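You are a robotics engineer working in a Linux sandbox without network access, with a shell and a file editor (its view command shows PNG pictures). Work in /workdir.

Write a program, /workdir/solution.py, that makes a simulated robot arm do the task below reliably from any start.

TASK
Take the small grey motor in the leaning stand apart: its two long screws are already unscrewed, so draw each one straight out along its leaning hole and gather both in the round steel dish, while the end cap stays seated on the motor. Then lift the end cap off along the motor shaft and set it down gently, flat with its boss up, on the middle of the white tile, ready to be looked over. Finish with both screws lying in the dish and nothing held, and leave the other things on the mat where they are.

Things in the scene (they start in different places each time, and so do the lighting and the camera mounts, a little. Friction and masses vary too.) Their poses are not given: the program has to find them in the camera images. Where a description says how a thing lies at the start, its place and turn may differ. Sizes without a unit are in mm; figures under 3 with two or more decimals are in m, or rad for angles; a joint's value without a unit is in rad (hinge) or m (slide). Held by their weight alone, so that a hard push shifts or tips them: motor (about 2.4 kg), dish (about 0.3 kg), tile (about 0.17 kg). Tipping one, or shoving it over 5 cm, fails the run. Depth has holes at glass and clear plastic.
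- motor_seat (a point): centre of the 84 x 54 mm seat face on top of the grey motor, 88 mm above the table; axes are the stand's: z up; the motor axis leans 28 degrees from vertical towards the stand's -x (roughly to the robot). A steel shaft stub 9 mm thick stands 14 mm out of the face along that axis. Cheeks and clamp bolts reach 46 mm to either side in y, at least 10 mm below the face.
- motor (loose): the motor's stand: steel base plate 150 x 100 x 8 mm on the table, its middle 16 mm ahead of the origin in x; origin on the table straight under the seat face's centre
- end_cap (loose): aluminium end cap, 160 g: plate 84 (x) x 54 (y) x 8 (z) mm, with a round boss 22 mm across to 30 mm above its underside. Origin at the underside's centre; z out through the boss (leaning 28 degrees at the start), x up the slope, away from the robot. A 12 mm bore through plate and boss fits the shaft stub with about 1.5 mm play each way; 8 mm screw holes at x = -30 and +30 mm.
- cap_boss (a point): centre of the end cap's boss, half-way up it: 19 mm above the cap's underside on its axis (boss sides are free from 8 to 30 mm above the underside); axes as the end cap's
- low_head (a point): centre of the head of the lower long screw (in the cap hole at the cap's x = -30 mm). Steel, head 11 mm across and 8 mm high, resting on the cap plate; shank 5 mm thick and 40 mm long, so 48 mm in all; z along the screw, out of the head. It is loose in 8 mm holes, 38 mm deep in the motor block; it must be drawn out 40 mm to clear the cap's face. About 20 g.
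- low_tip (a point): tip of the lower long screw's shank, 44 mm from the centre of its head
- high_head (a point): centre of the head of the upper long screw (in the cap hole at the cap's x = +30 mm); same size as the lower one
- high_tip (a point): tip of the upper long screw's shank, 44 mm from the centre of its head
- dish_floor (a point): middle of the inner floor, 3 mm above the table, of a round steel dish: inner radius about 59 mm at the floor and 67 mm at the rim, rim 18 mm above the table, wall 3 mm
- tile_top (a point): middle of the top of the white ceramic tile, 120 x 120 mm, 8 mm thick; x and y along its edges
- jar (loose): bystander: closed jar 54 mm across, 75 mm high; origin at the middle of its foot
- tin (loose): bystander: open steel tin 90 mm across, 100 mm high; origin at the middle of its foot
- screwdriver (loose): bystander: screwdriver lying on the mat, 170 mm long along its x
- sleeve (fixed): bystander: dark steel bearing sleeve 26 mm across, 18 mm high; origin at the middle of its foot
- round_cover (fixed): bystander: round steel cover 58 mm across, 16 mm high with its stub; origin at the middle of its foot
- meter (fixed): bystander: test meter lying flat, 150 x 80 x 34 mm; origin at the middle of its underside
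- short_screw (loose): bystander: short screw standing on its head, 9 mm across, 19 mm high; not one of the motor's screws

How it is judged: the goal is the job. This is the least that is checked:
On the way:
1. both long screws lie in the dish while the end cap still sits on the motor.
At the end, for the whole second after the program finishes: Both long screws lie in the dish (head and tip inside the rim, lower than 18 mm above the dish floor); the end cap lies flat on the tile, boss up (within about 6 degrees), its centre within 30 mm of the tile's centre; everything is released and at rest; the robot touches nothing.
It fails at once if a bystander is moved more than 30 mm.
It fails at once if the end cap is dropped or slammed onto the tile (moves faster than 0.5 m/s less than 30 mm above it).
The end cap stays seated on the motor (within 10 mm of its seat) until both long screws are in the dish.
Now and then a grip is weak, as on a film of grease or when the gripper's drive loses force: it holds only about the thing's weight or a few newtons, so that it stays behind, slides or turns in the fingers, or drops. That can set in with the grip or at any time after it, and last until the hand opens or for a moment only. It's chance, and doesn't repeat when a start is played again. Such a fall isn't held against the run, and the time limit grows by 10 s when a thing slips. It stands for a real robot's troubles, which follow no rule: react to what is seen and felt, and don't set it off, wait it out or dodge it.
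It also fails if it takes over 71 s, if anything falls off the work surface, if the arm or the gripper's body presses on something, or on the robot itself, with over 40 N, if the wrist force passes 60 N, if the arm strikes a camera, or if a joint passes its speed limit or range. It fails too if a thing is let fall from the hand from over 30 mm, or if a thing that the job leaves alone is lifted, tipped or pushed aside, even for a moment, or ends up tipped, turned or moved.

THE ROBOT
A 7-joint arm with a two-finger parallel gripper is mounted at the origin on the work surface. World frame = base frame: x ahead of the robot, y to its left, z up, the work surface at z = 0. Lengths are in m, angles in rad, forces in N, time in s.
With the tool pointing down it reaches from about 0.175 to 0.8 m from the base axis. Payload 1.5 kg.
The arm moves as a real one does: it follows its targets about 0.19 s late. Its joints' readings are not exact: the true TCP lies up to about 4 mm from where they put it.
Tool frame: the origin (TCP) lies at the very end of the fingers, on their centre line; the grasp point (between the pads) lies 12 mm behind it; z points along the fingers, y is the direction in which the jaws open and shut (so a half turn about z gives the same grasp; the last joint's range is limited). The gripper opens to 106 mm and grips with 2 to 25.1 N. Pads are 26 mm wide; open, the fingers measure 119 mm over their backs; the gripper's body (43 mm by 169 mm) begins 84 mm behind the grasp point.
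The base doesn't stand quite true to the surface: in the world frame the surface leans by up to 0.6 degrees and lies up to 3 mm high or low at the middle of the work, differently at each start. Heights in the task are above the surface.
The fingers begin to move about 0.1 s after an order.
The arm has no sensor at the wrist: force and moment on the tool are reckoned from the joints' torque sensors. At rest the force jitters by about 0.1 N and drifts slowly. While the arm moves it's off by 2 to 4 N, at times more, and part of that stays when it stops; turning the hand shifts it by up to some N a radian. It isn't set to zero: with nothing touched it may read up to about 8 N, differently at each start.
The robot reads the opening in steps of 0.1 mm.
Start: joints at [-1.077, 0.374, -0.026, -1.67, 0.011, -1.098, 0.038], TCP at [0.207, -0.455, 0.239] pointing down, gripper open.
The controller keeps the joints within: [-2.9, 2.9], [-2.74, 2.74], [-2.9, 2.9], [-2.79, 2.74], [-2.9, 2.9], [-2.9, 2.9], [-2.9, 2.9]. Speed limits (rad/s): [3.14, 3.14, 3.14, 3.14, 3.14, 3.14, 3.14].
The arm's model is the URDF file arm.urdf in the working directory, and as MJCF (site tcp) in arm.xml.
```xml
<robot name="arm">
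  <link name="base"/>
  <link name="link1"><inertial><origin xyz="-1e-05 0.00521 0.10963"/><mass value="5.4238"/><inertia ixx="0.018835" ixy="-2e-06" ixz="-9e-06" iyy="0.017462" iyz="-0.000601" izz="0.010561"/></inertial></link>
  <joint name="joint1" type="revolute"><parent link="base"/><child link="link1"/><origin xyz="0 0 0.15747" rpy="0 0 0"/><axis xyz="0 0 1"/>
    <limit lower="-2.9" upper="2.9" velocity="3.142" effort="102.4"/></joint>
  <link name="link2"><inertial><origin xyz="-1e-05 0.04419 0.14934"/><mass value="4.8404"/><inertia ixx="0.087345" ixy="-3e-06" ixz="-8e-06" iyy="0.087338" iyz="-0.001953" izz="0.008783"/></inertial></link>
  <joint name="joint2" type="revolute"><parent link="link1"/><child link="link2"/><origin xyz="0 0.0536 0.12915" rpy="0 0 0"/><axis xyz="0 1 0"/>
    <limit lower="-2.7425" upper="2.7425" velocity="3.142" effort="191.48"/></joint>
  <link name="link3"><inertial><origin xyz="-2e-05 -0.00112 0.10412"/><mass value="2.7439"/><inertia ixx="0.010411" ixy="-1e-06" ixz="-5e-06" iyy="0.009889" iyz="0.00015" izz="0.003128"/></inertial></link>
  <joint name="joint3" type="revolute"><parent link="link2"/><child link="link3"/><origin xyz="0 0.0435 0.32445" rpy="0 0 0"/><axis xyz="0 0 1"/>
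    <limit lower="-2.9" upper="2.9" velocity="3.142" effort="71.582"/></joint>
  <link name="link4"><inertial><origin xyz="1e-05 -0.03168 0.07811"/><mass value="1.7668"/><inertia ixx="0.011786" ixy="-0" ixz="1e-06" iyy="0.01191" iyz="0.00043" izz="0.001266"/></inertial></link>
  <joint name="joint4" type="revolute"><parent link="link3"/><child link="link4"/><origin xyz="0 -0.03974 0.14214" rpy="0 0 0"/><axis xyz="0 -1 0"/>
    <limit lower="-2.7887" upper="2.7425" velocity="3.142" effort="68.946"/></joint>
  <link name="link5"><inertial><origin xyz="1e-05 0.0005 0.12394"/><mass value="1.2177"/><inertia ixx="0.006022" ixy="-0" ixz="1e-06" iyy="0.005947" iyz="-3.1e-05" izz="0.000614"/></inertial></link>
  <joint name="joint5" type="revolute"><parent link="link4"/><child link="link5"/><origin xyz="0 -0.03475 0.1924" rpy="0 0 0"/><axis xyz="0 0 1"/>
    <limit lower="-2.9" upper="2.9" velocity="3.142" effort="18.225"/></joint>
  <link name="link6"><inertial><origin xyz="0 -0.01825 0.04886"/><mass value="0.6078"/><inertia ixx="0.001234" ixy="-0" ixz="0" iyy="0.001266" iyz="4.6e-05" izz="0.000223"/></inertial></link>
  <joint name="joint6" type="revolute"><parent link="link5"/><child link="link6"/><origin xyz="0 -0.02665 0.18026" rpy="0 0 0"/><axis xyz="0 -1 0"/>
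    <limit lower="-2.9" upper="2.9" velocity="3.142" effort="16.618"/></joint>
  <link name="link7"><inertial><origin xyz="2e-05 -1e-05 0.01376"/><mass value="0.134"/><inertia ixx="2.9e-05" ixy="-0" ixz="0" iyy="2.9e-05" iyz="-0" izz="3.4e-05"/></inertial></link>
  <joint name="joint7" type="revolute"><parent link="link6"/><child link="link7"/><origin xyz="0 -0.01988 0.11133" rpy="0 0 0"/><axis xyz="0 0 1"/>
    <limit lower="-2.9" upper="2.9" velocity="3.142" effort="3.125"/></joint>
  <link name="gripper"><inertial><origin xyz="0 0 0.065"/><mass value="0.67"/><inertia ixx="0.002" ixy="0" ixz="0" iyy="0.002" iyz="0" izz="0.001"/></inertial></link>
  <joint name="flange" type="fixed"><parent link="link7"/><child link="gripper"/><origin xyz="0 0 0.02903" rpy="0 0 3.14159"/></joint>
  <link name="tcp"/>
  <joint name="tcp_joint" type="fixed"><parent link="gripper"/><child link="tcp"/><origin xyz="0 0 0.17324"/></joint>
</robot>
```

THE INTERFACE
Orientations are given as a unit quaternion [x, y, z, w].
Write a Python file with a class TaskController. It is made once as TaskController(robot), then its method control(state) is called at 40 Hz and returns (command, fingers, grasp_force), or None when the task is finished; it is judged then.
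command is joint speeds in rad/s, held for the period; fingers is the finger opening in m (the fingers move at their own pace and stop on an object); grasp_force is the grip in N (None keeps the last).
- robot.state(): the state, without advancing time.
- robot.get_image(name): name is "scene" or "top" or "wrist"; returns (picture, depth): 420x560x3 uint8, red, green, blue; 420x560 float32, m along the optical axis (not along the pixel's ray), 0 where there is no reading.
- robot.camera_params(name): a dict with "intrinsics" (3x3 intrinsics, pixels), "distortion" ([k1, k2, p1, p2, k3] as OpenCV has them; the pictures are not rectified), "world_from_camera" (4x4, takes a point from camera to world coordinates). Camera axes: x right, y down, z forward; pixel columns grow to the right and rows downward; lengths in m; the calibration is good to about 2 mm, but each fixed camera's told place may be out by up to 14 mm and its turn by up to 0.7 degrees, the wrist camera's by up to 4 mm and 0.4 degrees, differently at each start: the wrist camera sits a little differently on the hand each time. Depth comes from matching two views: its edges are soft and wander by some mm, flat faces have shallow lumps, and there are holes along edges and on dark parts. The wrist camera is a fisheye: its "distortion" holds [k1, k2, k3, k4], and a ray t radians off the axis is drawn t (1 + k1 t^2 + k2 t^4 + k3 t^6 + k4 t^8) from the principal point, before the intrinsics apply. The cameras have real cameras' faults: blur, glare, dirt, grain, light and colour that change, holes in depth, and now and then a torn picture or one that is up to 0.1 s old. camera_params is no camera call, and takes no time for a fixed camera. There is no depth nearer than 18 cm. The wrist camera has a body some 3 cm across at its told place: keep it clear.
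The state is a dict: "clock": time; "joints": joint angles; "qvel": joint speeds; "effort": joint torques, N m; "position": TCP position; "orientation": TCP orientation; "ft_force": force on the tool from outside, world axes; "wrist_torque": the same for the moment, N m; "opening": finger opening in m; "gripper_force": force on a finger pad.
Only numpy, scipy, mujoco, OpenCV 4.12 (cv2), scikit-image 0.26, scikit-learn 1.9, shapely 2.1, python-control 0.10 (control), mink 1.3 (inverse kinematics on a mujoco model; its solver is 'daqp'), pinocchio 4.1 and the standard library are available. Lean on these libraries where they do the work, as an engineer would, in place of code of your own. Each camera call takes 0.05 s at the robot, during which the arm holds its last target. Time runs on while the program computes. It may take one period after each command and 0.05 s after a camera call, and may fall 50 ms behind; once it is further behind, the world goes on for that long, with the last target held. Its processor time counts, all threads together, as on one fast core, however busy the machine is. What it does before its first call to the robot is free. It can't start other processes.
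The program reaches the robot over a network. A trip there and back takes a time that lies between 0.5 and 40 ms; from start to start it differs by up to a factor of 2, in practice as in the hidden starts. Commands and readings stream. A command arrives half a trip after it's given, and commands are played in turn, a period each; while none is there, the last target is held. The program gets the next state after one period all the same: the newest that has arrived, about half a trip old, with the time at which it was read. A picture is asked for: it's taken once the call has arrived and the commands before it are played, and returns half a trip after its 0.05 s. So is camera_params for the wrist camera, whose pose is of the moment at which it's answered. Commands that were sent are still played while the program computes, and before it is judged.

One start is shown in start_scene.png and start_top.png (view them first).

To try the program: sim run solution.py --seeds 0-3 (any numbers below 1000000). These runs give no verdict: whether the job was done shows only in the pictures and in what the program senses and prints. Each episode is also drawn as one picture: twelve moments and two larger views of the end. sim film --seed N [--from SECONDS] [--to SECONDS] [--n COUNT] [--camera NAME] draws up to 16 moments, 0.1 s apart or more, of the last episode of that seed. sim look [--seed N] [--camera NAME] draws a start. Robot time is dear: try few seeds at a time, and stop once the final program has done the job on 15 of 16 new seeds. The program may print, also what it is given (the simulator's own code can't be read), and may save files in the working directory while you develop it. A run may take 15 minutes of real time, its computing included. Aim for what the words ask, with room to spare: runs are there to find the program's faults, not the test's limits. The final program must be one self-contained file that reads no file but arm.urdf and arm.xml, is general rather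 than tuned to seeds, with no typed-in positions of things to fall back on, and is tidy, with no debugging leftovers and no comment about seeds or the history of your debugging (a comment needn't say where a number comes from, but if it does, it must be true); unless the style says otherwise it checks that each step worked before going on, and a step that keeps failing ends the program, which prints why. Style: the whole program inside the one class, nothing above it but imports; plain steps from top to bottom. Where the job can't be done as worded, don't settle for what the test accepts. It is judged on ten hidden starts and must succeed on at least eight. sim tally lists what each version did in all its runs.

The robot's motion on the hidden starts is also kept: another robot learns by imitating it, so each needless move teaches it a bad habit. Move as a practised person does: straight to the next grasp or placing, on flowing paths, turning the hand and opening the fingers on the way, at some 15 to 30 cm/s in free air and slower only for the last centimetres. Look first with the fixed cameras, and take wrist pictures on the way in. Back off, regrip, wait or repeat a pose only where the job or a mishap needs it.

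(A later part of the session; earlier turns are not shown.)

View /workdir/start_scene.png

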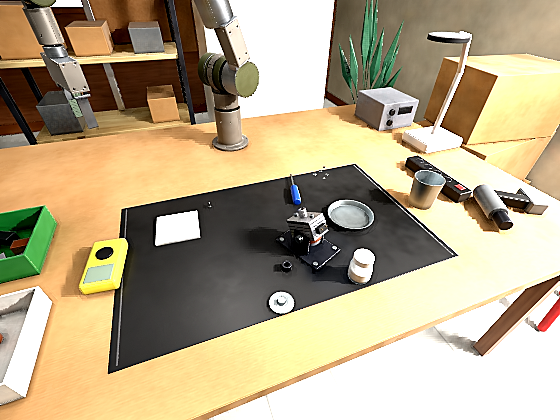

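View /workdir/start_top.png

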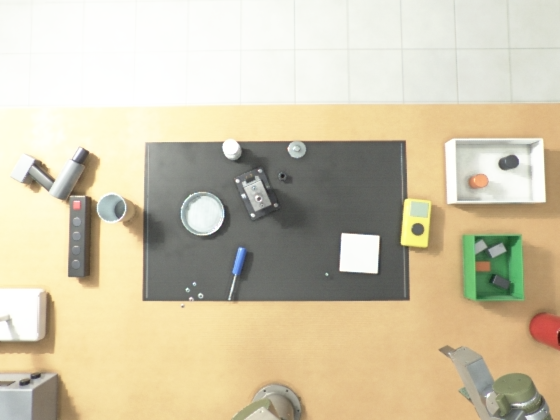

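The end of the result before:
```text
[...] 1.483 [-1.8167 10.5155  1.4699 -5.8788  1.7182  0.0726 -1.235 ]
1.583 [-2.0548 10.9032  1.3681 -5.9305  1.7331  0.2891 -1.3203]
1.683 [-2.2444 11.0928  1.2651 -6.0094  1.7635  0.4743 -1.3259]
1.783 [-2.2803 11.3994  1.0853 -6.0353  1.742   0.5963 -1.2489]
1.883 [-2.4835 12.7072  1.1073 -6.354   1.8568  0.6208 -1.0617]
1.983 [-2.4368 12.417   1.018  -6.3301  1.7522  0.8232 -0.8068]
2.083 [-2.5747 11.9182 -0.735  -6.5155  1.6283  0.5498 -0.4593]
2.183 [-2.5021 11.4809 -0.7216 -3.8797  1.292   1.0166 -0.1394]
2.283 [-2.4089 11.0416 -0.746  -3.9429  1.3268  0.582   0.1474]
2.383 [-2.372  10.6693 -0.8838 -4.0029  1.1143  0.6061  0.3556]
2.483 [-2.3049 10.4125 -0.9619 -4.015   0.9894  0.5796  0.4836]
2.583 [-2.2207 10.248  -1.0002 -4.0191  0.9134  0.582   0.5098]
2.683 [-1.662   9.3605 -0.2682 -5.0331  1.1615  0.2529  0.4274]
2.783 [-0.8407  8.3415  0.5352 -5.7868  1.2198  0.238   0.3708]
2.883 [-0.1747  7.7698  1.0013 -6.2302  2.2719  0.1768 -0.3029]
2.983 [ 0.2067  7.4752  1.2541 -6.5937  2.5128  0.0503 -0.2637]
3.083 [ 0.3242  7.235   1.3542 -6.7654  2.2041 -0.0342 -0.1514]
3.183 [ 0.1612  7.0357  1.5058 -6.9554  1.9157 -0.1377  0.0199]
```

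```bash
cd /workdir; cat > dev/v4.py <<'E'
import pickle,numpy as np,cv2
from scipy.spatial.transform import Rotation as Ro
np.set_printoptions(precision=4,suppress=True)
ims=[]
for i in range(12):
    d=pickle.load(open(f'data/f{i}.pkl','rb'));p=d['wrist_p']
    s=d['state2'];H=np.eye(4);H[:3,:3]=Ro.from_quat(s['orientation']).as_matrix();H[:3,3]=s['position']
    C=np.linalg.inv(p['world_from_camera'])@H
    S=5
    im=cv2.resize(d['wrist'][0][0][...,::-1],None,fx=S,fy=S,interpolation=cv2.INTER_CUBIC)
    for sg in (-1,1):
        P=np.array([[.013,.053*sg,-.04],[.013,.053*sg,0],[-.013,.053*sg,0],[-.013,.053*sg,-.04]])
        uv=cv2.fisheye.projectPoints((P@C[:3,:3].T+C[:3,3])[None],np.zeros(3),np.zeros(3),p['intrinsics'],p['distortion'])[0][0]
        cv2.polylines(im,[((uv+.5)*S-.5).round().astype(np.int32)],False,(0,0,255),1)
    ims.append(np.hstack([im[230*S:320*S,170*S:228*S],im[230*S:320*S,332*S:390*S]]))
cv2.imwrite('pics/a.png',np.vstack([np.hstack(ims[i:i+3]) for i in range(0,9,3)]))
E
python dev/v4.py
```

View /workdir/pics/a.png

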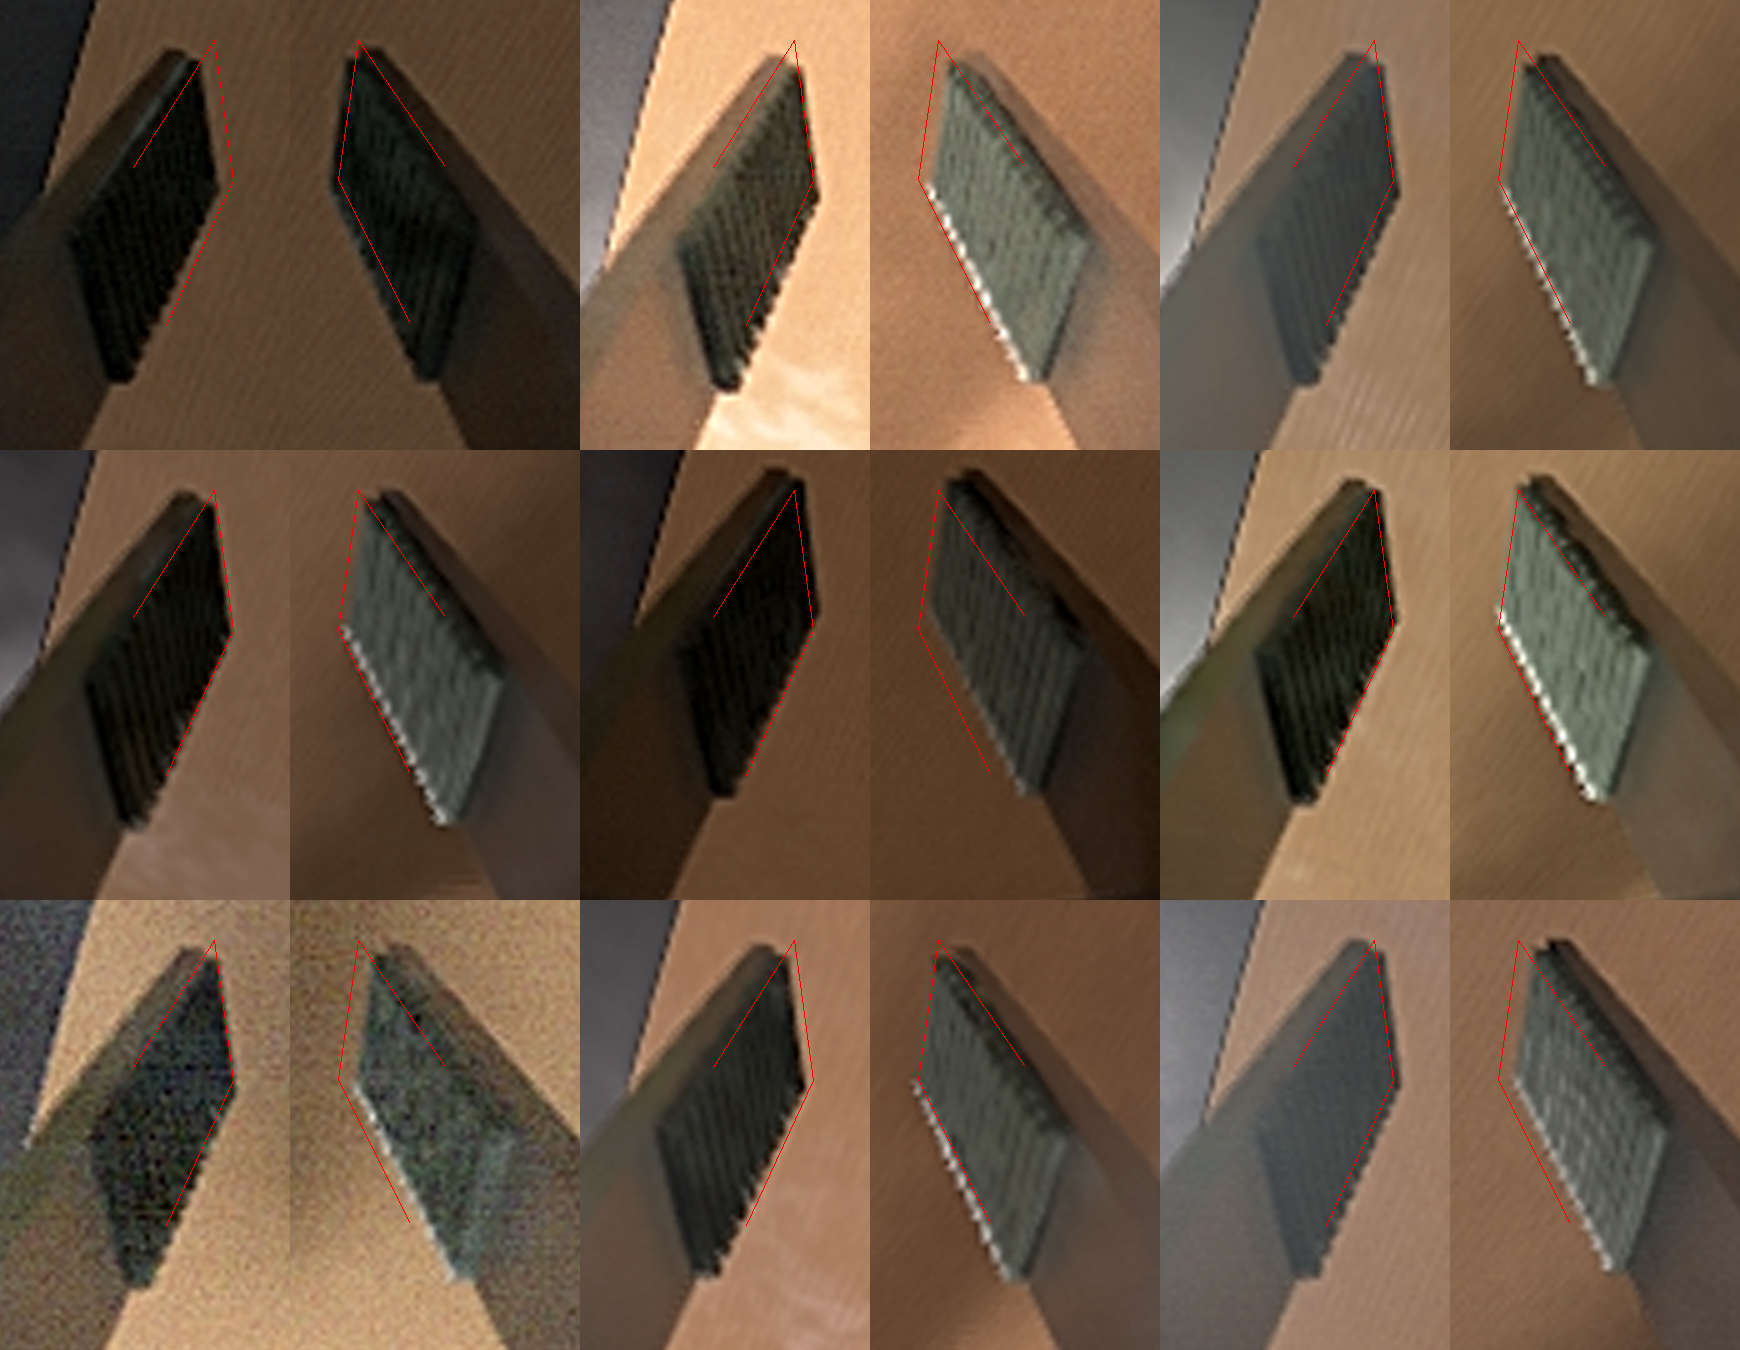

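```bash
cd /workdir; cat > dev/v5.py <<'E'
import pickle,numpy as np,cv2
from scipy.spatial.transform import Rotation as Ro
from scipy import ndimage
from scipy.optimize import least_squares
np.set_printoptions(precision=2,suppress=True,linewidth=200)
def proj(P,C,p):
    Q=P@C[:3,:3].T+C[:3,3]
    return cv2.fisheye.projectPoints(Q.reshape(1,-1,3),np.zeros(3),np.zeros(3),p['intrinsics'],p['distortion'])[0][0]
def seg(a,b,n):
    a=np.array(a)*1e-3;b=np.array(b)*1e-3
    return np.c_[np.linspace(a,b,n),np.tile((b-a)/np.linalg.norm(b-a),(n,1))]
segs=[]
for s in (-1,1):
    segs+=[seg([9,53*s,0],[-10,53*s,0],10),seg([-13,53*s,-4],[-13,53*s,-48],10),seg([12,59.7*s,-4],[12,60*s,-20],5),seg([12,60*s,-24],[12,60*s,-40],5)]
ids=np.concatenate([np.full(len(s),i) for i,s in enumerate(segs)]);M=np.vstack(segs)
ims=[]
for i in range(12):
  d=pickle.load(open(f'data/f{i}.pkl','rb'));p=d['wrist_p']
  s=d['state2'];H=np.eye(4);H[:3,:3]=Ro.from_quat(s['orientation']).as_matrix();H[:3,3]=s['position']
  C=np.linalg.inv(p['world_from_camera'])@H
  for k in range(2):
    im=cv2.GaussianBlur(d['wrist'][k][0].astype(np.float32),(0,0),.8)
    g=im[...,0]-im[...,2]*0
    x=np.zeros(3)
    for R in (7,4,2,2):
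        uv=proj(M[:,:3]+x,C,p);t=proj(M[:,:3]+x+M[:,3:]*1e-3,C,p)-uv;n=np.c_[t[:,1],-t[:,0]];n/=np.linalg.norm(n,axis=1)[:,None]
        o=np.arange(-R-.5,R+.51,.25);S=(uv[:,None]+o[None,:,None]*n[:,None]).astype(np.float32)
        v=cv2.remap(im,S[...,0],S[...,1],cv2.INTER_CUBIC);G=np.linalg.norm(v[:,4:]-v[:,:-4],axis=2)
        G=np.vstack([ndimage.uniform_filter1d(G[ids==j],3,axis=0) for j in range(len(segs))])
        tg=uv+n*o[2:-2][G.argmax(1)][:,None]
        f=least_squares(lambda x:((proj(M[:,:3]+x,C,p)-tg)*n).sum(1),x,loss='cauchy',f_scale=.5,x_scale=1e-3);x=f.x
    print(i,x*1e3,np.array([np.median(f.fun[ids==j]) for j in range(len(segs))]),(abs(f.fun)<.7).mean())
E
python dev/v5.py
```

```text
0 [-0.35 -2.18 -1.81] [ 0.11 -0.26 -0.02  0.98  0.16  0.03  0.04 -0.71] 0.8666666666666667
0 [-0.34 -2.19 -2.04] [ 0.13 -0.31 -0.05  0.93  0.07  0.13  0.01 -0.73] 0.8833333333333333
1 [-0.5   1.96 -2.92] [ 0.28 -0.5  -0.25  1.    0.47 -0.62  0.51 -0.49] 0.7833333333333333
1 [-0.42  1.93 -2.9 ] [ 0.31 -0.53 -0.06  0.69  0.49 -0.54  0.6  -0.39] 0.9333333333333333
2 [-1.71  1.19 -0.86] [-0.01 -0.21  0.3   1.56  0.01  1.58  0.44 -0.31] 0.7833333333333333
2 [-1.65  1.14 -0.77] [-0.01 -0.27  0.25  1.49 -0.06  1.57  0.44 -0.31] 0.7666666666666667
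3 [ 1.19  0.49 -2.95] [-0.07 -0.28  0.23  0.98 -0.02  0.81 -0.32 -1.32] 0.75
3 [ 1.23  0.51 -2.92] [ 0.01 -0.22  0.03  1.04  0.01  0.73 -0.28 -1.28] 0.6666666666666666
4 [4.26 1.6  0.57] [ 0.03 -0.22 -0.22  1.28  0.03 -0.22  0.52  0.02] 0.9
4 [4.25 1.58 0.57] [ 0.03 -0.36 -0.25  1.25  0.01 -0.22  0.54  0.04] 0.9
5 [1.67 0.55 1.57] [ 0.02 -0.27 -0.04  0.96  0.01  0.81 -0.18 -1.17] 0.6833333333333333
5 [1.67 0.57 1.61] [ 0.02 -0.29  0.17  0.91  0.05  0.87 -0.11 -1.33] 0.7166666666666667
6 [ 1.58  1.88 -4.05] [ 0.29 -0.5  -0.25  1.    0.2  -0.38  0.5  -0.26] 0.9
6 [ 1.5   1.91 -3.93] [ 0.29 -0.46 -0.21  1.04  0.24 -0.5   0.49 -0.26] 0.9333333333333333
7 [ 0.42 -0.81 -2.12] [ 0.01 -0.27 -0.04  0.95  0.07  1.34  0.37 -0.37] 0.8166666666666667
7 [ 0.49 -0.8  -2.07] [-0.01 -0.34  0.12  0.86 -0.01  1.58  0.61 -0.37] 0.8166666666666667
8 [ 1.55  2.21 -1.99] [ 0.17 -0.5   0.03  0.78  0.22 -0.38  0.37 -0.4 ] 0.8666666666666667
8 [ 1.61  2.25 -1.87] [ 0.17 -0.44  0.07  0.58  0.14 -0.38  0.48 -0.27] 0.8333333333333334
9 [ 0.67 -0.83 -1.16] [ 0.05 -0.55  0.16  1.15  0.01  0.37 -0.62 -1.35] 0.7833333333333333
9 [ 0.7  -0.82 -1.25] [-0.02 -0.51  0.07  1.05  0.02  0.39 -0.58 -1.31] 0.8
10 [-1.34 -2.08  0.5 ] [-0.01 -0.23  0.04  1.05 -0.03  0.69 -0.33 -1.09] 0.7833333333333333
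10 [-1.34 -2.1   0.5 ] [-0.02 -0.24  0.03  1.03 -0.05  0.67 -0.1  -1.11] 0.7666666666666667
11 [-1.64  1.89  0.05] [ 0.03 -0.25 -0.01  0.99  0.01 -0.2   0.8   0.06] 0.8666666666666667
11 [-1.73  1.87  0.06] [ 0.03 -0.11  0.02  1.03 -0.06 -0.29  0.46  0.2 ] 0.8666666666666667
```

```bash
cd /workdir; cat > dev/v5.py <<'E'
import pickle,numpy as np,cv2,sys
from scipy.spatial.transform import Rotation as Ro
from scipy import ndimage
from scipy.optimize import least_squares
np.set_printoptions(precision=2,suppress=True,linewidth=200)
def proj(P,C,p):
    Q=P@C[:3,:3].T+C[:3,3]
    return cv2.fisheye.projectPoints(Q.reshape(1,-1,3),np.zeros(3),np.zeros(3),p['intrinsics'],p['distortion'])[0][0]
def seg(a,b,n):
    a=np.array(a)*1e-3;b=np.array(b)*1e-3
    return np.c_[np.linspace(a,b,n),np.tile((b-a)/np.linalg.norm(b-a),(n,1))]
segs=[]
for s in (-1,1):
    segs+=[seg([9,53*s,0],[-10,53*s,0],10),seg([-13,53*s,-4],[-13,53*s,-48],10),seg([12,59.6*s,-4],[12,60.9*s,-36],10)]
ids=np.concatenate([np.full(len(s),i) for i,s in enumerate(segs)]);M=np.vstack(segs)
for name,w in (('R',(1,0,0)),('R-B',(1,0,-1)),('R-G',(1,-1,0)),('R-.7B',(1,0,-.7))):
 X=[];print(name)
 for i in range(12):
    d=pickle.load(open(f'data/f{i}.pkl','rb'));p=d['wrist_p']
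    s=d['state2'];H=np.eye(4);H[:3,:3]=Ro.from_quat(s['orientation']).as_matrix();H[:3,3]=s['position']
    C=np.linalg.inv(p['world_from_camera'])@H
    im=cv2.GaussianBlur(d['wrist'][0][0].astype(np.float32)@np.float32(w),(0,0),.8)
    x=np.zeros(3)
    for R in (7,4,2,2):
        uv=proj(M[:,:3]+x,C,p);t=proj(M[:,:3]+x+M[:,3:]*1e-3,C,p)-uv;n=np.c_[t[:,1],-t[:,0]];n/=np.linalg.norm(n,axis=1)[:,None]
        for j in range(6):
            cen=proj(np.array([[0,.055*(1 if j>2 else -1),-.02]]),C,p)[0]
            if ((uv[ids==j]-cen)*n[ids==j]).sum()<0: n[ids==j]*=-1
        o=np.arange(-R-.5,R+.51,.25);S=(uv[:,None]+o[None,:,None]*n[:,None]).astype(np.float32)
        v=cv2.remap(im,S[...,0],S[...,1],cv2.INTER_CUBIC);G=v[:,4:]-v[:,:-4]
        G=np.vstack([ndimage.uniform_filter1d(G[ids==j],3,axis=0) for j in range(len(segs))])
        tg=uv+n*o[2:-2][G.argmax(1)][:,None]
        f=least_squares(lambda x:((proj(M[:,:3]+x,C,p)-tg)*n).sum(1),x,loss='cauchy',f_scale=.5,x_scale=1e-3);x=f.x
    print(i,x*1e3,np.array([np.median(f.fun[ids==j]) for j in range(len(segs))]),(abs(f.fun)<.7).mean());X.append(x*1e3)
 print(np.mean(X,0),np.std(X,0))
E
python dev/v5.py
```

```text
R
0 [-0.48 -2.19 -1.81] [ 0.05 -0.28  0.03 -0.16  0.01 -0.25] 0.9833333333333333
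1 [-0.88  1.87 -2.76] [ 0.26 -0.23 -0.01 -0.29  0.84  0.03] 0.8333333333333334
2 [-1.67  1.21 -0.68] [ 0.03 -0.21 -0.3   0.03  0.29  0.45] 1.0
3 [ 1.44  0.64 -2.91] [ 0.24 -0.28 -0.1  -0.16  0.95  0.18] 0.8333333333333334
4 [3.93 1.51 0.65] [ 0.03 -0.2  -0.3  -0.03  0.49  0.25] 0.9666666666666667
5 [1.76 0.75 1.43] [ 0.2  -0.24 -0.02 -0.33  0.99  0.  ] 0.8333333333333334
6 [ 1.2   1.83 -4.12] [ 0.21 -0.21 -0.05 -0.22  0.61  0.  ] 0.9166666666666666
7 [ 0.46 -0.75 -2.21] [ 0.06 -0.21 -0.29  0.    0.23  0.51] 0.9166666666666666
8 [ 1.42  2.22 -1.86] [ 0.1  -0.53 -0.18  0.02  0.49  0.17] 0.9666666666666667
9 [ 1.22 -0.21 -3.01] [ 0.02 -0.11 -0.14 -0.    0.75  0.25] 0.9
10 [-1.16 -1.92  0.39] [ 0.08 -0.25 -0.11 -0.19  0.97  0.04] 0.8333333333333334
11 [-1.94  1.78 -0.12] [ 0.03 -0.22 -0.16 -0.01  0.37  0.25] 1.0
[ 0.44  0.56 -1.42] [1.64 1.44 1.65]
R-B
0 [-0.52 -2.3  -1.87] [ 0.2  -0.32 -0.18  0.03 -0.23 -0.38] 1.0
1 [-1.45  1.49 -2.5 ] [ 0.14  0.04  0.42 -0.11 -0.19 -0.84] 0.9
2 [-1.92  0.95 -0.3 ] [-0.14 -0.25 -0.23  0.07 -0.68 -0.06] 0.9
3 [ 1.17  0.45 -2.51] [ 0.05 -0.23 -0.13 -0.03 -0.69 -0.43] 0.9166666666666666
4 [3.68 1.36 0.78] [-0.01 -0.17 -0.09  0.13 -0.28 -0.25] 0.9666666666666667
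5 [1.23 0.42 2.11] [-0.03 -0.07 -0.04 -0.03 -0.42 -0.79] 0.85
6 [ 0.88  1.65 -3.82] [ 0.27 -0.17  0.14 -0.26 -0.33 -0.33] 1.0
7 [-0.16 -1.08 -1.98] [-0.26  0.03 -0.16  0.21 -0.5  -0.01] 0.9333333333333333
8 [ 1.07  2.02 -1.85] [-0.05 -0.3  -0.21  0.02 -0.47 -0.28] 0.9666666666666667
9 [ 0.58 -0.78 -1.76] [ 0.01 -0.26 -0.23 -0.02 -0.53 -0.84] 0.8666666666666667
10 [-1.58 -2.25  1.02] [ 0.18 -0.45 -0.05  0.02 -0.24 -0.52] 0.9666666666666667
11 [-2.25  1.56  0.21] [-0.16 -0.2  -0.3   0.27 -0.52  0.01] 0.9333333333333333
[ 0.06  0.29 -1.04] [1.64 1.46 1.69]
R-G
0 [-0.53 -2.25 -2.  ] [ 0.11 -0.18 -0.09 -0.02 -0.19 -0.21] 0.9833333333333333
1 [-1.11  1.4  -2.67] [ 0.19 -0.01  0.98 -0.2  -0.14 -0.62] 0.8
2 [-2.04  0.88 -0.53] [-0.07 -0.19 -0.23  0.23 -0.39 -0.03] 0.9833333333333333
3 [ 1.14  0.46 -2.56] [ 0.25 -0.19  0.15 -0.2  -0.39 -0.39] 1.0
4 [3.59 1.29 0.84] [-0.05 -0.02 -0.02  0.13 -0.09  0.07] 0.9833333333333333
5 [1.48 0.46 2.02] [ 0.29 -0.13  0.09 -0.07 -0.23 -0.56] 1.0
6 [ 0.81  1.66 -3.72] [ 0.24 -0.3  -0.09 -0.14  0.07 -0.07] 0.9666666666666667
7 [-0.1  -1.09 -1.91] [-0.19 -0.01 -0.23  0.3  -0.28  0.03] 1.0
8 [ 0.92  2.04 -1.88] [-0.   -0.23 -0.03  0.01 -0.46 -0.42] 0.9833333333333333
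9 [ 0.6  -0.72 -1.9 ] [ 0.03 -0.11  0.08 -0.09 -0.22 -0.71] 0.9166666666666666
10 [-1.57 -2.26  0.72] [ 0.01 -0.2  -0.07 -0.05 -0.25 -0.27] 0.9666666666666667
11 [-2.21  1.54  0.05] [-0.26 -0.01 -0.37  0.24 -0.49 -0.01] 1.0
[ 0.08  0.28 -1.13] [1.61 1.44 1.65]
R-.7B
0 [-0.53 -2.22 -1.88] [ 0.24 -0.22 -0.04 -0.01 -0.21 -0.3 ] 1.0
1 [-0.92  1.77 -2.37] [ 0.47 -0.07  0.21 -0.46  0.5   0.02] 0.95
2 [-1.73  1.12 -0.55] [ 0.   -0.26 -0.38  0.05  0.29  0.34] 1.0
3 [ 1.49  0.61 -2.66] [ 0.25 -0.24  0.   -0.3   0.83  0.04] 0.8666666666666667
4 [3.72 1.42 0.8 ] [ 0.02 -0.23 -0.15  0.02 -0.11 -0.02] 0.9833333333333333
5 [1.85 0.66 2.12] [ 0.26 -0.27  0.02 -0.21  0.77 -0.01] 0.85
6 [ 1.18  1.79 -3.83] [ 0.28 -0.26  0.02 -0.22  0.24  0.02] 1.0
7 [ 0.32 -0.92 -1.9 ] [-0.02 -0.28 -0.22  0.02  0.25  0.26] 1.0
8 [ 1.27  2.12 -1.97] [ 0.1  -0.42 -0.24 -0.03  0.35  0.15] 1.0
9 [ 1.14 -0.42 -1.96] [ 0.26 -0.25  0.01 -0.25  0.48  0.02] 1.0
10 [-1.22 -1.99  0.72] [ 0.26 -0.3  -0.05 -0.26  0.81  0.09] 0.9166666666666666
11 [-2.09  1.65  0.03] [-0.08 -0.02 -0.24  0.1   0.05  0.2 ] 1.0
[ 0.37  0.47 -1.12] [1.64 1.44 1.66]
```

```bash
cd /workdir; cat > dev/v6.py <<'E'
import pickle,numpy as np,cv2,sys,time
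from scipy.optimize import least_squares
np.set_printoptions(precision=3,suppress=True,linewidth=200)
cv2.setNumThreads(1)
def plane_map(p,o,ax,ay,size):
    C=np.linalg.inv(p['world_from_camera']);M=np.c_[C[:3,:3]@ax,C[:3,:3]@ay,C[:3,:3]@o+C[:3,3]]
    return cv2.initUndistortRectifyMap(p['intrinsics'],p['distortion'],np.linalg.inv(M),np.eye(3),size,cv2.CV_32FC1)
ims=[]
for i in range(12):
    d=pickle.load(open(f'data/f{i}.pkl','rb'));p=d['top_p'];im,dep=d['top'][0]
    K=p['intrinsics'];D=p['distortion'];T=p['world_from_camera']
    u,v=np.meshgrid(np.arange(560.),np.arange(420.))
    n=cv2.undistortPoints(np.stack([u,v],-1).reshape(-1,1,2),K,D).reshape(420,560,2)
    t0=time.process_time()
    P=(np.dstack([n,np.ones((420,560))])*dep[...,None])@T[:3,:3].T+T[:3,3]
    m=(dep>0)&(P[...,0]>.3)&(P[...,0]<.8)&(abs(P[...,1])<.48)
    Q=P[m][::5];A=np.c_[Q[:,:2],np.ones(len(Q))];k=abs(Q[:,2])<.04
    for th in (.01,.005,.004):
        c=np.linalg.lstsq(A[k],Q[k,2],rcond=None)[0];k=abs(Q[:,2]-A@c)<th
    H=P[...,2]-P[...,:2]@c[:2]-c[2]
    Q=np.c_[P[m][:,:2],H[m]];Q=Q[(Q[:,2]>.08)&(Q[:,2]<.135)]
    s=.003;occ=np.histogram2d(Q[:,1],Q[:,0],[np.arange(-.48,.48,s),np.arange(.3,.8,s)])[0]>0
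    b=cv2.GaussianBlur(occ.astype(np.float32),(0,0),7);_,mx,_,loc=cv2.minMaxLoc(b);cen=np.array([.3,-.48])+s*(np.array(loc)+.5)
    Q=np.c_[P[m][:,:2],H[m]];Q=Q[(np.linalg.norm(Q[:,:2]-cen,axis=1)<.08)&(Q[:,2]>.06)]
    # vote over yaw and place
    best=[]
    for yaw in np.radians(np.arange(-45,46,3)):
        a=np.array([np.cos(yaw),np.sin(yaw)]);X=(Q[:,:2]-cen)@a;Y=(Q[:,:2]-cen)@[-a[1],a[0]]
        for dx in np.arange(-.03,.012,.003):
            k=(abs(X-dx+.004)<.037)&(abs(Q[:,2]-.097-(X-dx)*np.tan(np.radians(28)))<.005)
            h=np.convolve(np.histogram(Y[k],np.arange(-.045,.0451,.003))[0],np.ones(18),'valid')
            best.append((h.max(),yaw,dx,-.045+.003*(h.argmax()+9)))
    nb,yaw,dx,dy=max(best);a=np.array([np.cos(yaw),np.sin(yaw)]);o=cen+a*dx+np.array([-a[1],a[0]])*dy
    org=np.array([.3,-.48,c@[.3,-.48,1]+.012]);mp=plane_map(p,org,s*np.array([1,0,c[0]]),s*np.array([0,1,c[1]]),(167,320))
    g=cv2.remap(im,*mp,cv2.INTER_LINEAR);h=cv2.remap(np.where(dep>0,np.clip(H,0,.025),0).astype(np.float32),*mp,cv2.INTER_LINEAR)
    w=g.min(2).astype(np.float32)
    yy,xx=np.mgrid[-28:29,-28:29]*s;r=np.hypot(xx,yy)
    ring=np.exp(-((r-.067)/.005)**2).astype(np.float32)
    sd=cv2.matchTemplate(h,ring,cv2.TM_CCOEFF_NORMED);_,md,_,ld=cv2.minMaxLoc(sd);dish=org[:2]+s*(np.array(ld)+28)
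    cv2.circle(sd,ld,15,0,-1);md2=sd.max()
    st=[]
    for an in np.radians(np.arange(0,90,10)):
        sq=np.clip((.06-np.maximum(abs(xx*np.cos(an)+yy*np.sin(an)),abs(yy*np.cos(an)-xx*np.sin(an))))/s+.5,0,1).astype(np.float32)
        st.append(cv2.matchTemplate(w,sq,cv2.TM_CCOEFF_NORMED)+cv2.matchTemplate(h,sq,cv2.TM_CCOEFF_NORMED))
    st=np.max(st,0);cv2.circle(st,ld,35,0,-1);_,mt,_,lt=cv2.minMaxLoc(st);tile=org[:2]+s*(np.array(lt)+28);cv2.circle(st,lt,35,0,-1)
    print(i,'motor',round(mx,2),nb,o,round(np.degrees(yaw)),'dish',dish,round(md,2),round(md2,2),'tile',tile,round(mt,2),round(st.max(),2),round(time.process_time()-t0,3),d['state']['joints'][[1,3]])
    g=cv2.resize(g[...,::-1],None,fx=2,fy=2);px=lambda q:tuple((((q-org[:2])/s+.5)*2).astype(int))
    cv2.circle(g,px(dish),46,(0,0,255));cv2.circle(g,px(tile),40,(0,0,255));cv2.line(g,px(o),px(o+a*.1),(0,0,255))
    ims.append(g)
cv2.imwrite('pics/a.png',np.vstack([np.hstack(ims[i:i+6]) for i in (0,6)]))
E
OMP_NUM_THREADS=1 python dev/v6.py
```

View /workdir/pics/a.png

```text
0 motor 0.69 255.0 [ 0.596 -0.007] 12 dish [0.531 0.288] 0.74 0.25 tile [ 0.555 -0.222] 1.72 1.11 0.044 [ 0.374 -1.67 ]
1 motor 0.59 272.0 [ 0.636 -0.051] -27 dish [ 0.525 -0.219] 0.76 0.26 tile [0.528 0.255] 1.69 1.01 0.038 [ 0.381 -1.677]
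2 motor 0.73 263.0 [ 0.59  -0.053] -18 dish [ 0.528 -0.276] 0.77 0.24 tile [0.531 0.204] 1.74 1.14 0.04 [ 0.381 -1.677]
3 motor 0.74 278.0 [ 0.641 -0.02 ] 6 dish [0.615 0.279] 0.68 0.26 tile [ 0.528 -0.219] 1.73 1.12 0.035 [ 0.374 -1.677]
4 motor 0.71 291.0 [0.668 0.015] -6 dish [ 0.561 -0.27 ] 0.75 0.24 tile [0.612 0.237] 1.49 1.14 0.035 [ 0.374 -1.67 ]
5 motor 0.65 236.0 [0.64  0.003] -9 dish [ 0.627 -0.288] 0.69 0.28 tile [0.609 0.246] 1.69 1.14 0.036 [ 0.374 -1.67 ]
6 motor 0.72 271.0 [ 0.623 -0.011] 3 dish [ 0.537 -0.234] 0.63 0.26 tile [0.555 0.27 ] 1.63 1.13 0.033 [ 0.374 -1.677]
7 motor 0.73 250.0 [0.572 0.009] 12 dish [ 0.555 -0.321] 0.73 0.24 tile [0.501 0.246] 1.71 1.06 0.033 [ 0.374 -1.67 ]
8 motor 0.71 267.0 [0.677 0.009] 12 dish [ 0.609 -0.327] 0.7 0.25 tile [0.543 0.249] 1.67 1.15 0.034 [ 0.374 -1.67 ]
9 motor 0.63 267.0 [0.655 0.042] -12 dish [0.54  0.231] 0.76 0.26 tile [ 0.531 -0.204] 1.77 1.1 0.034 [ 0.381 -1.677]
10 motor 0.68 238.0 [ 0.665 -0.024] -12 dish [ 0.615 -0.327] 0.68 0.28 tile [0.618 0.276] 1.68 1.08 0.034 [ 0.374 -1.67 ]
11 motor 0.63 288.0 [ 0.56  -0.058] -15 dish [0.477 0.192] 0.75 0.22 tile [ 0.534 -0.291] 1.64 1.25 0.034 [ 0.381 -1.677]
```

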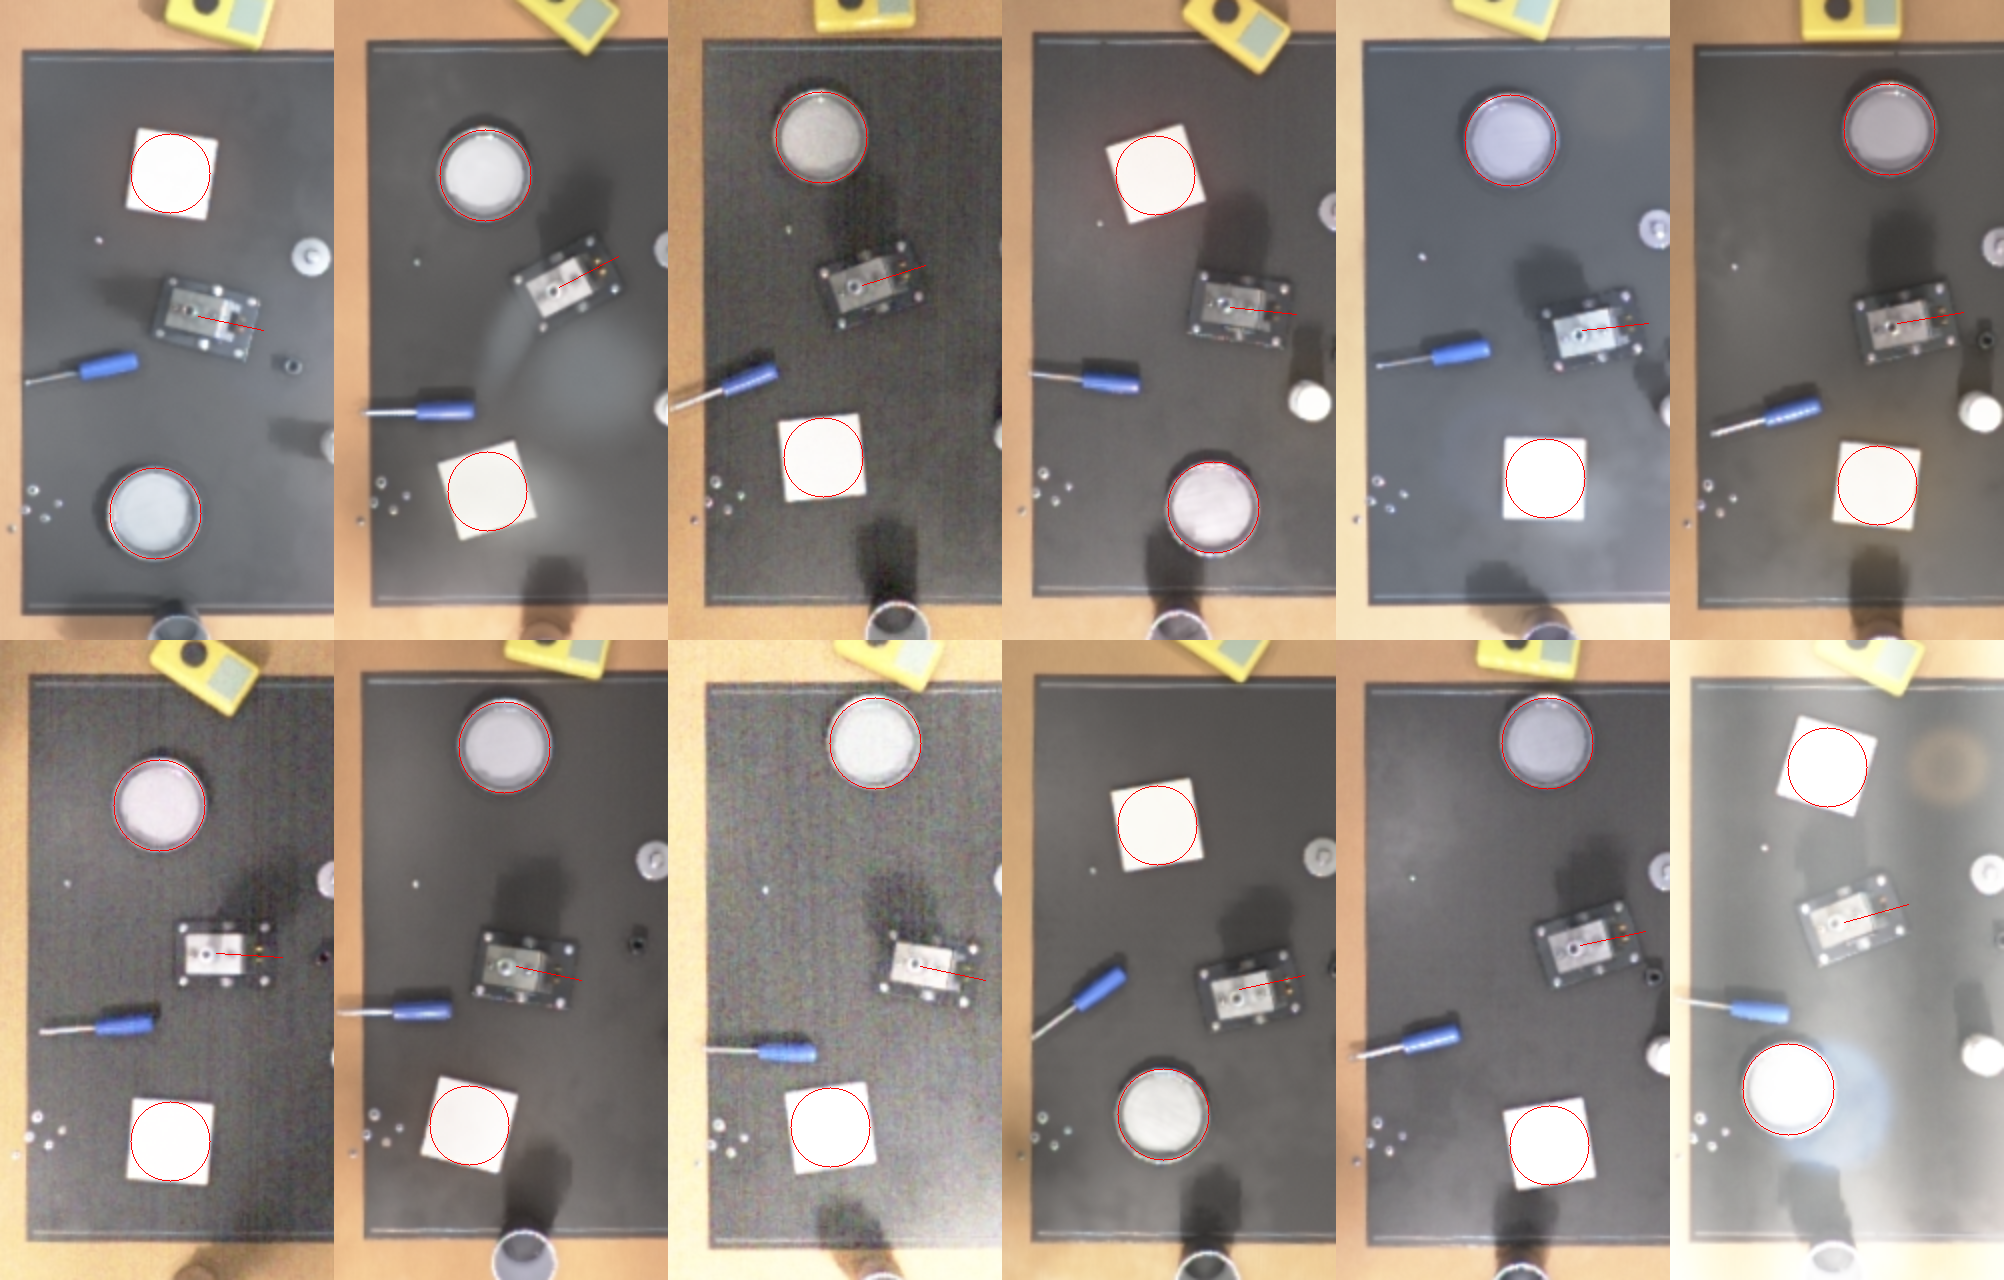

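```bash
cd /workdir; cat > dev/core.py <<'E'
import cv2
import mink
import mujoco
import numpy as np
from scipy import ndimage
from scipy.optimize import least_squares
from scipy.spatial.transform import Rotation


class TaskController:
    DT = 0.025
    LEAN = np.radians(28)
    START_JOINTS = np.array([-1.077, 0.374, -0.026, -1.67, 0.011, -1.098, 0.038])

    def __init__(self, robot):
        cv2.setNumThreads(1)
        model = mujoco.MjModel.from_xml_path("arm.xml")
        self.arm = mink.Configuration(model, self.START_JOINTS)
        self.hand_task = mink.FrameTask("tcp", "site", position_cost=1.0, orientation_cost=0.3)
        self.elbow_task = mink.PostureTask(model, cost=[0, 0, 2e-3, 0, 1.2e-3, 0, 0], gain=0.2)
        self.elbow_task.set_target(np.zeros(7))
        self.limits = [mink.ConfigurationLimit(model, min_distance_from_limits=0.05),
                       mink.VelocityLimit(model, {f"joint{i}": 2.4 for i in range(1, 8)})]
        tcp = self.arm.get_transform_frame_to_world("tcp", "site").as_matrix()
        self.goal = self.pose_of(tcp); self.sent=self.goal.copy()
        self.moves = []
        self.fingers, self.grip = 0.106, 25.0
        self.robot = robot
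        self.steps = self.job()

    def control(self, state):
        self.state = state
        try:
            next(self.steps)
        except StopIteration:
            return None
        return self.follow(), self.fingers, self.grip

    @staticmethod
    def frame(pose):
        matrix = np.eye(4)
        matrix[:3, :3] = Rotation.from_euler("ZYX", [pose[3], -pose[4], np.pi + pose[5]]).as_matrix()
        matrix[:3, 3] = pose[:3]
        return matrix

    @staticmethod
    def pose_of(matrix):
        yaw, pitch, roll = Rotation.from_matrix(matrix[:3, :3]).as_euler("ZYX")
        return np.r_[matrix[:3, 3], yaw, -pitch, roll % (2 * np.pi) - np.pi]

    def offset(self, pose, x=0.0, y=0.0, up=0.0):
        return np.r_[self.frame(pose)[:3] @ [x, y, -up, 1], pose[3:]]

    def start_move(self, pose, seconds, ramp=0.3):
        self.moves.append([0.0, seconds, ramp, pose - self.goal])
        self.goal = np.array(pose)

    def move(self, pose, speed, ramp=0.3):
        step = pose - self.goal
        seconds = max(np.linalg.norm(step[:3]) / speed, np.linalg.norm(step[3:]) / 1.0, self.DT)
        self.start_move(pose, seconds, ramp)
        yield from self.wait(seconds)

    def wait(self, seconds):
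        for _ in range(round(seconds / self.DT)):
            yield

    def follow(self):
        def travelled(t, ramp):
            u = np.clip(t, 0, ramp)
            return u / 2 - ramp / (2 * np.pi) * np.sin(np.pi * u / ramp) + max(t - ramp, 0)
        self.sent = self.goal.copy()
        for move in self.moves:
            move[0] += self.DT
            t, seconds, ramp, step = move
            self.sent -= step * (1 - (travelled(t, ramp) - travelled(t - seconds, ramp)) / seconds)
        self.moves = [move for move in self.moves if move[0] < move[1] + move[2]]
        self.hand_task.set_target(mink.SE3.from_matrix(self.frame(self.sent)))
        speeds = mink.solve_ik(self.arm, [self.hand_task, self.elbow_task], self.DT, "daqp", damping=1e-7, limits=self.limits)
        self.arm.integrate_inplace(speeds, self.DT)
        return speeds
E
cat > dev/kin.py <<'E'
import sys;sys.path.insert(0,'dev')
from core import *
np.set_printoptions(precision=2,suppress=True,linewidth=200)
class C(TaskController):
    def job(s):
        cap=np.r_[s.m,.088,s.yaw,s.LEAN,0]
        a=np.arctan2(s.d[1],s.d[0]);dish=np.r_[s.d,.03,a,np.radians(60),0]
        for x in (-.03,.03):
            yield from s.move(s.offset(cap,x,0,.09),.28)
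            yield from s.move(s.offset(cap,x,0,.01),.1);yield from s.wait(.5);s.Q.append(s.arm.q)
            yield from s.move(s.offset(cap,x,0,.085),.1)
            yield from s.move(dish+[0,0,.09,0,0,0],.28);yield from s.move(dish,.15);yield from s.wait(.5);s.Q.append(s.arm.q)
            yield from s.move(dish+[0,0,.09,0,0,0],.28)
rng=np.random.default_rng(0)
for k in range(14):
    c=C(None);c.m=rng.uniform([.54,-.08],[.69,.06]);c.yaw=rng.uniform(-.5,.5);c.d=rng.uniform([.45,.18],[.64,.34])*[1,rng.choice([-1,1])];c.Q=[]
    V=[];E=[]
    while (r:=c.control({})) is not None:
        V.append(r[0]);T=c.arm.get_transform_frame_to_world('tcp','site').as_matrix();E.append(np.linalg.norm(T[:3,3]-c.sent[:3]))
    print(c.m,round(c.yaw,2),c.d,'vmax',abs(np.array(V)).max(0),'v0',abs(V[0]).max().round(2),'err',round(max(E)*1e3,2),c.Q[0],c.Q[1],len(V)*.025)
E
python dev/kin.py
```

```text
[ 0.64 -0.04] -0.46 [0.45 0.31] vmax [1.4  0.97 1.91 0.91 2.31 1.33 2.4 ] v0 0.2 err 0.45 [ 0.38  0.73 -0.37 -1.89 -0.2  -0.15  0.8 ] [ 0.69  0.99 -0.   -2.45  0.08  1.35  0.03] 13.075000000000001
[0.63 0.02] 0.04 [0.63 0.31] vmax [0.74 0.67 0.31 0.59 0.46 1.05 0.4 ] v0 0.2 err 0.1 [ 0.11  0.59 -0.03 -2.   -0.01 -0.06  0.05] [ 0.52  0.96 -0.01 -2.05  0.06  0.91 -0.  ] 12.275
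[0.54 0.04] -0.47 [ 0.59 -0.21] vmax [2.38 1.48 2.4  0.95 2.4  2.4  2.4 ] v0 0.2 err 3.55 [ 0.77  0.73 -0.55 -2.07 -0.14 -0.09  1.  ] [-0.27  0.95 -0.01 -2.26  0.06  1.11  0.01] 12.075000000000001
[ 0.62 -0.04] -0.08 [0.46 0.2 ] vmax [0.73 1.16 0.36 0.9  0.66 1.84 0.68] v0 0.2 err 0.22 [ 0.05  0.59 -0.07 -2.02 -0.02 -0.05  0.1 ] [ 0.52  1.07 -0.   -2.58  0.09  1.55  0.05] 11.875
[0.64 0.01] 0.12 [0.52 0.34] vmax [0.78 0.8  0.33 0.7  0.52 1.06 0.59] v0 0.2 err 0.12 [-0.02  0.58  0.07 -1.99  0.04 -0.09 -0.12] [ 0.65  0.95 -0.01 -2.26  0.06  1.11  0.01] 12.8
[0.64 0.01] 0.19 [0.52 0.2 ] vmax [1.53 0.94 1.38 1.37 2.21 1.89 2.4 ] v0 0.2 err 0.86 [-0.1   0.57  0.14 -1.98  0.1  -0.11 -0.29] [ 0.45  0.98 -0.   -2.42  0.07  1.31  0.03] 11.425
[ 0.65 -0.01] -0.19 [ 0.54 -0.32] vmax [1.19 0.78 0.93 0.6  1.41 1.15 1.6 ] v0 0.2 err 0.22 [ 0.27  0.67 -0.22 -1.91 -0.09 -0.1   0.4 ] [-0.47  0.95 -0.01 -2.24  0.06  1.09  0.01] 12.675
[0.59 0.  ] -0.18 [0.56 0.23] vmax [1.36 0.83 1.49 0.79 2.1  1.61 2.35] v0 0.2 err 0.42 [ 0.33  0.62 -0.26 -2.05 -0.02 -0.02  0.35] [ 0.47  0.95 -0.01 -2.3   0.07  1.15  0.01] 11.5
[0.6  0.04] -0.27 [ 0.57 -0.19] vmax [2.37 0.85 2.4  1.04 2.4  1.82 2.4 ] v0 0.2 err 0.67 [ 0.55  0.69 -0.39 -1.99 -0.11 -0.08  0.68] [-0.25  0.96 -0.01 -2.32  0.07  1.18  0.02] 11.875
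[ 0.66 -0.05] 0.38 [0.46 0.23] vmax [2.4  1.83 2.4  1.62 2.4  2.4  2.4 ] v0 0.2 err 27.6 [-0.35  0.61  0.23 -1.85  0.43 -0.3  -0.95] [ 0.54  1.1  -0.41 -2.44  2.85 -1.47 -2.85] 12.575000000000001
[ 0.56 -0.02] 0.3 [0.49 0.19] vmax [2.4  1.42 2.4  1.55 2.4  2.4  2.4 ] v0 0.2 err 33.15 [-0.43  0.45  0.4  -2.21  0.27 -0.06 -0.67] [ 0.45  1.02  0.   -2.5   0.08  1.42  0.03] 11.200000000000001
[ 0.57 -0.07] 0.08 [ 0.51 -0.29] vmax [2.4  0.89 2.4  1.2  2.4  1.98 2.4 ] v0 0.2 err 1.34 [-0.33  0.47  0.23 -2.2   0.01  0.   -0.24] [-0.44  0.97 -0.   -2.37  0.07  1.24  0.02] 11.175
[0.57 0.05] -0.13 [0.47 0.28] vmax [1.6  0.98 2.19 1.08 2.4  1.75 2.4 ] v0 0.2 err 0.57 [ 0.5   0.62 -0.33 -2.09 -0.   -0.    0.41] [ 0.63  1.   -0.   -2.45  0.08  1.35  0.03] 11.775
[0.61 0.05] -0.0 [0.53 0.28] vmax [1.1  0.85 0.91 0.75 1.43 1.59 1.51] v0 0.2 err 0.34 [ 0.3   0.6  -0.16 -2.04 -0.02 -0.03  0.21] [ 0.56  0.96 -0.01 -2.32  0.07  1.18  0.02] 11.65
```

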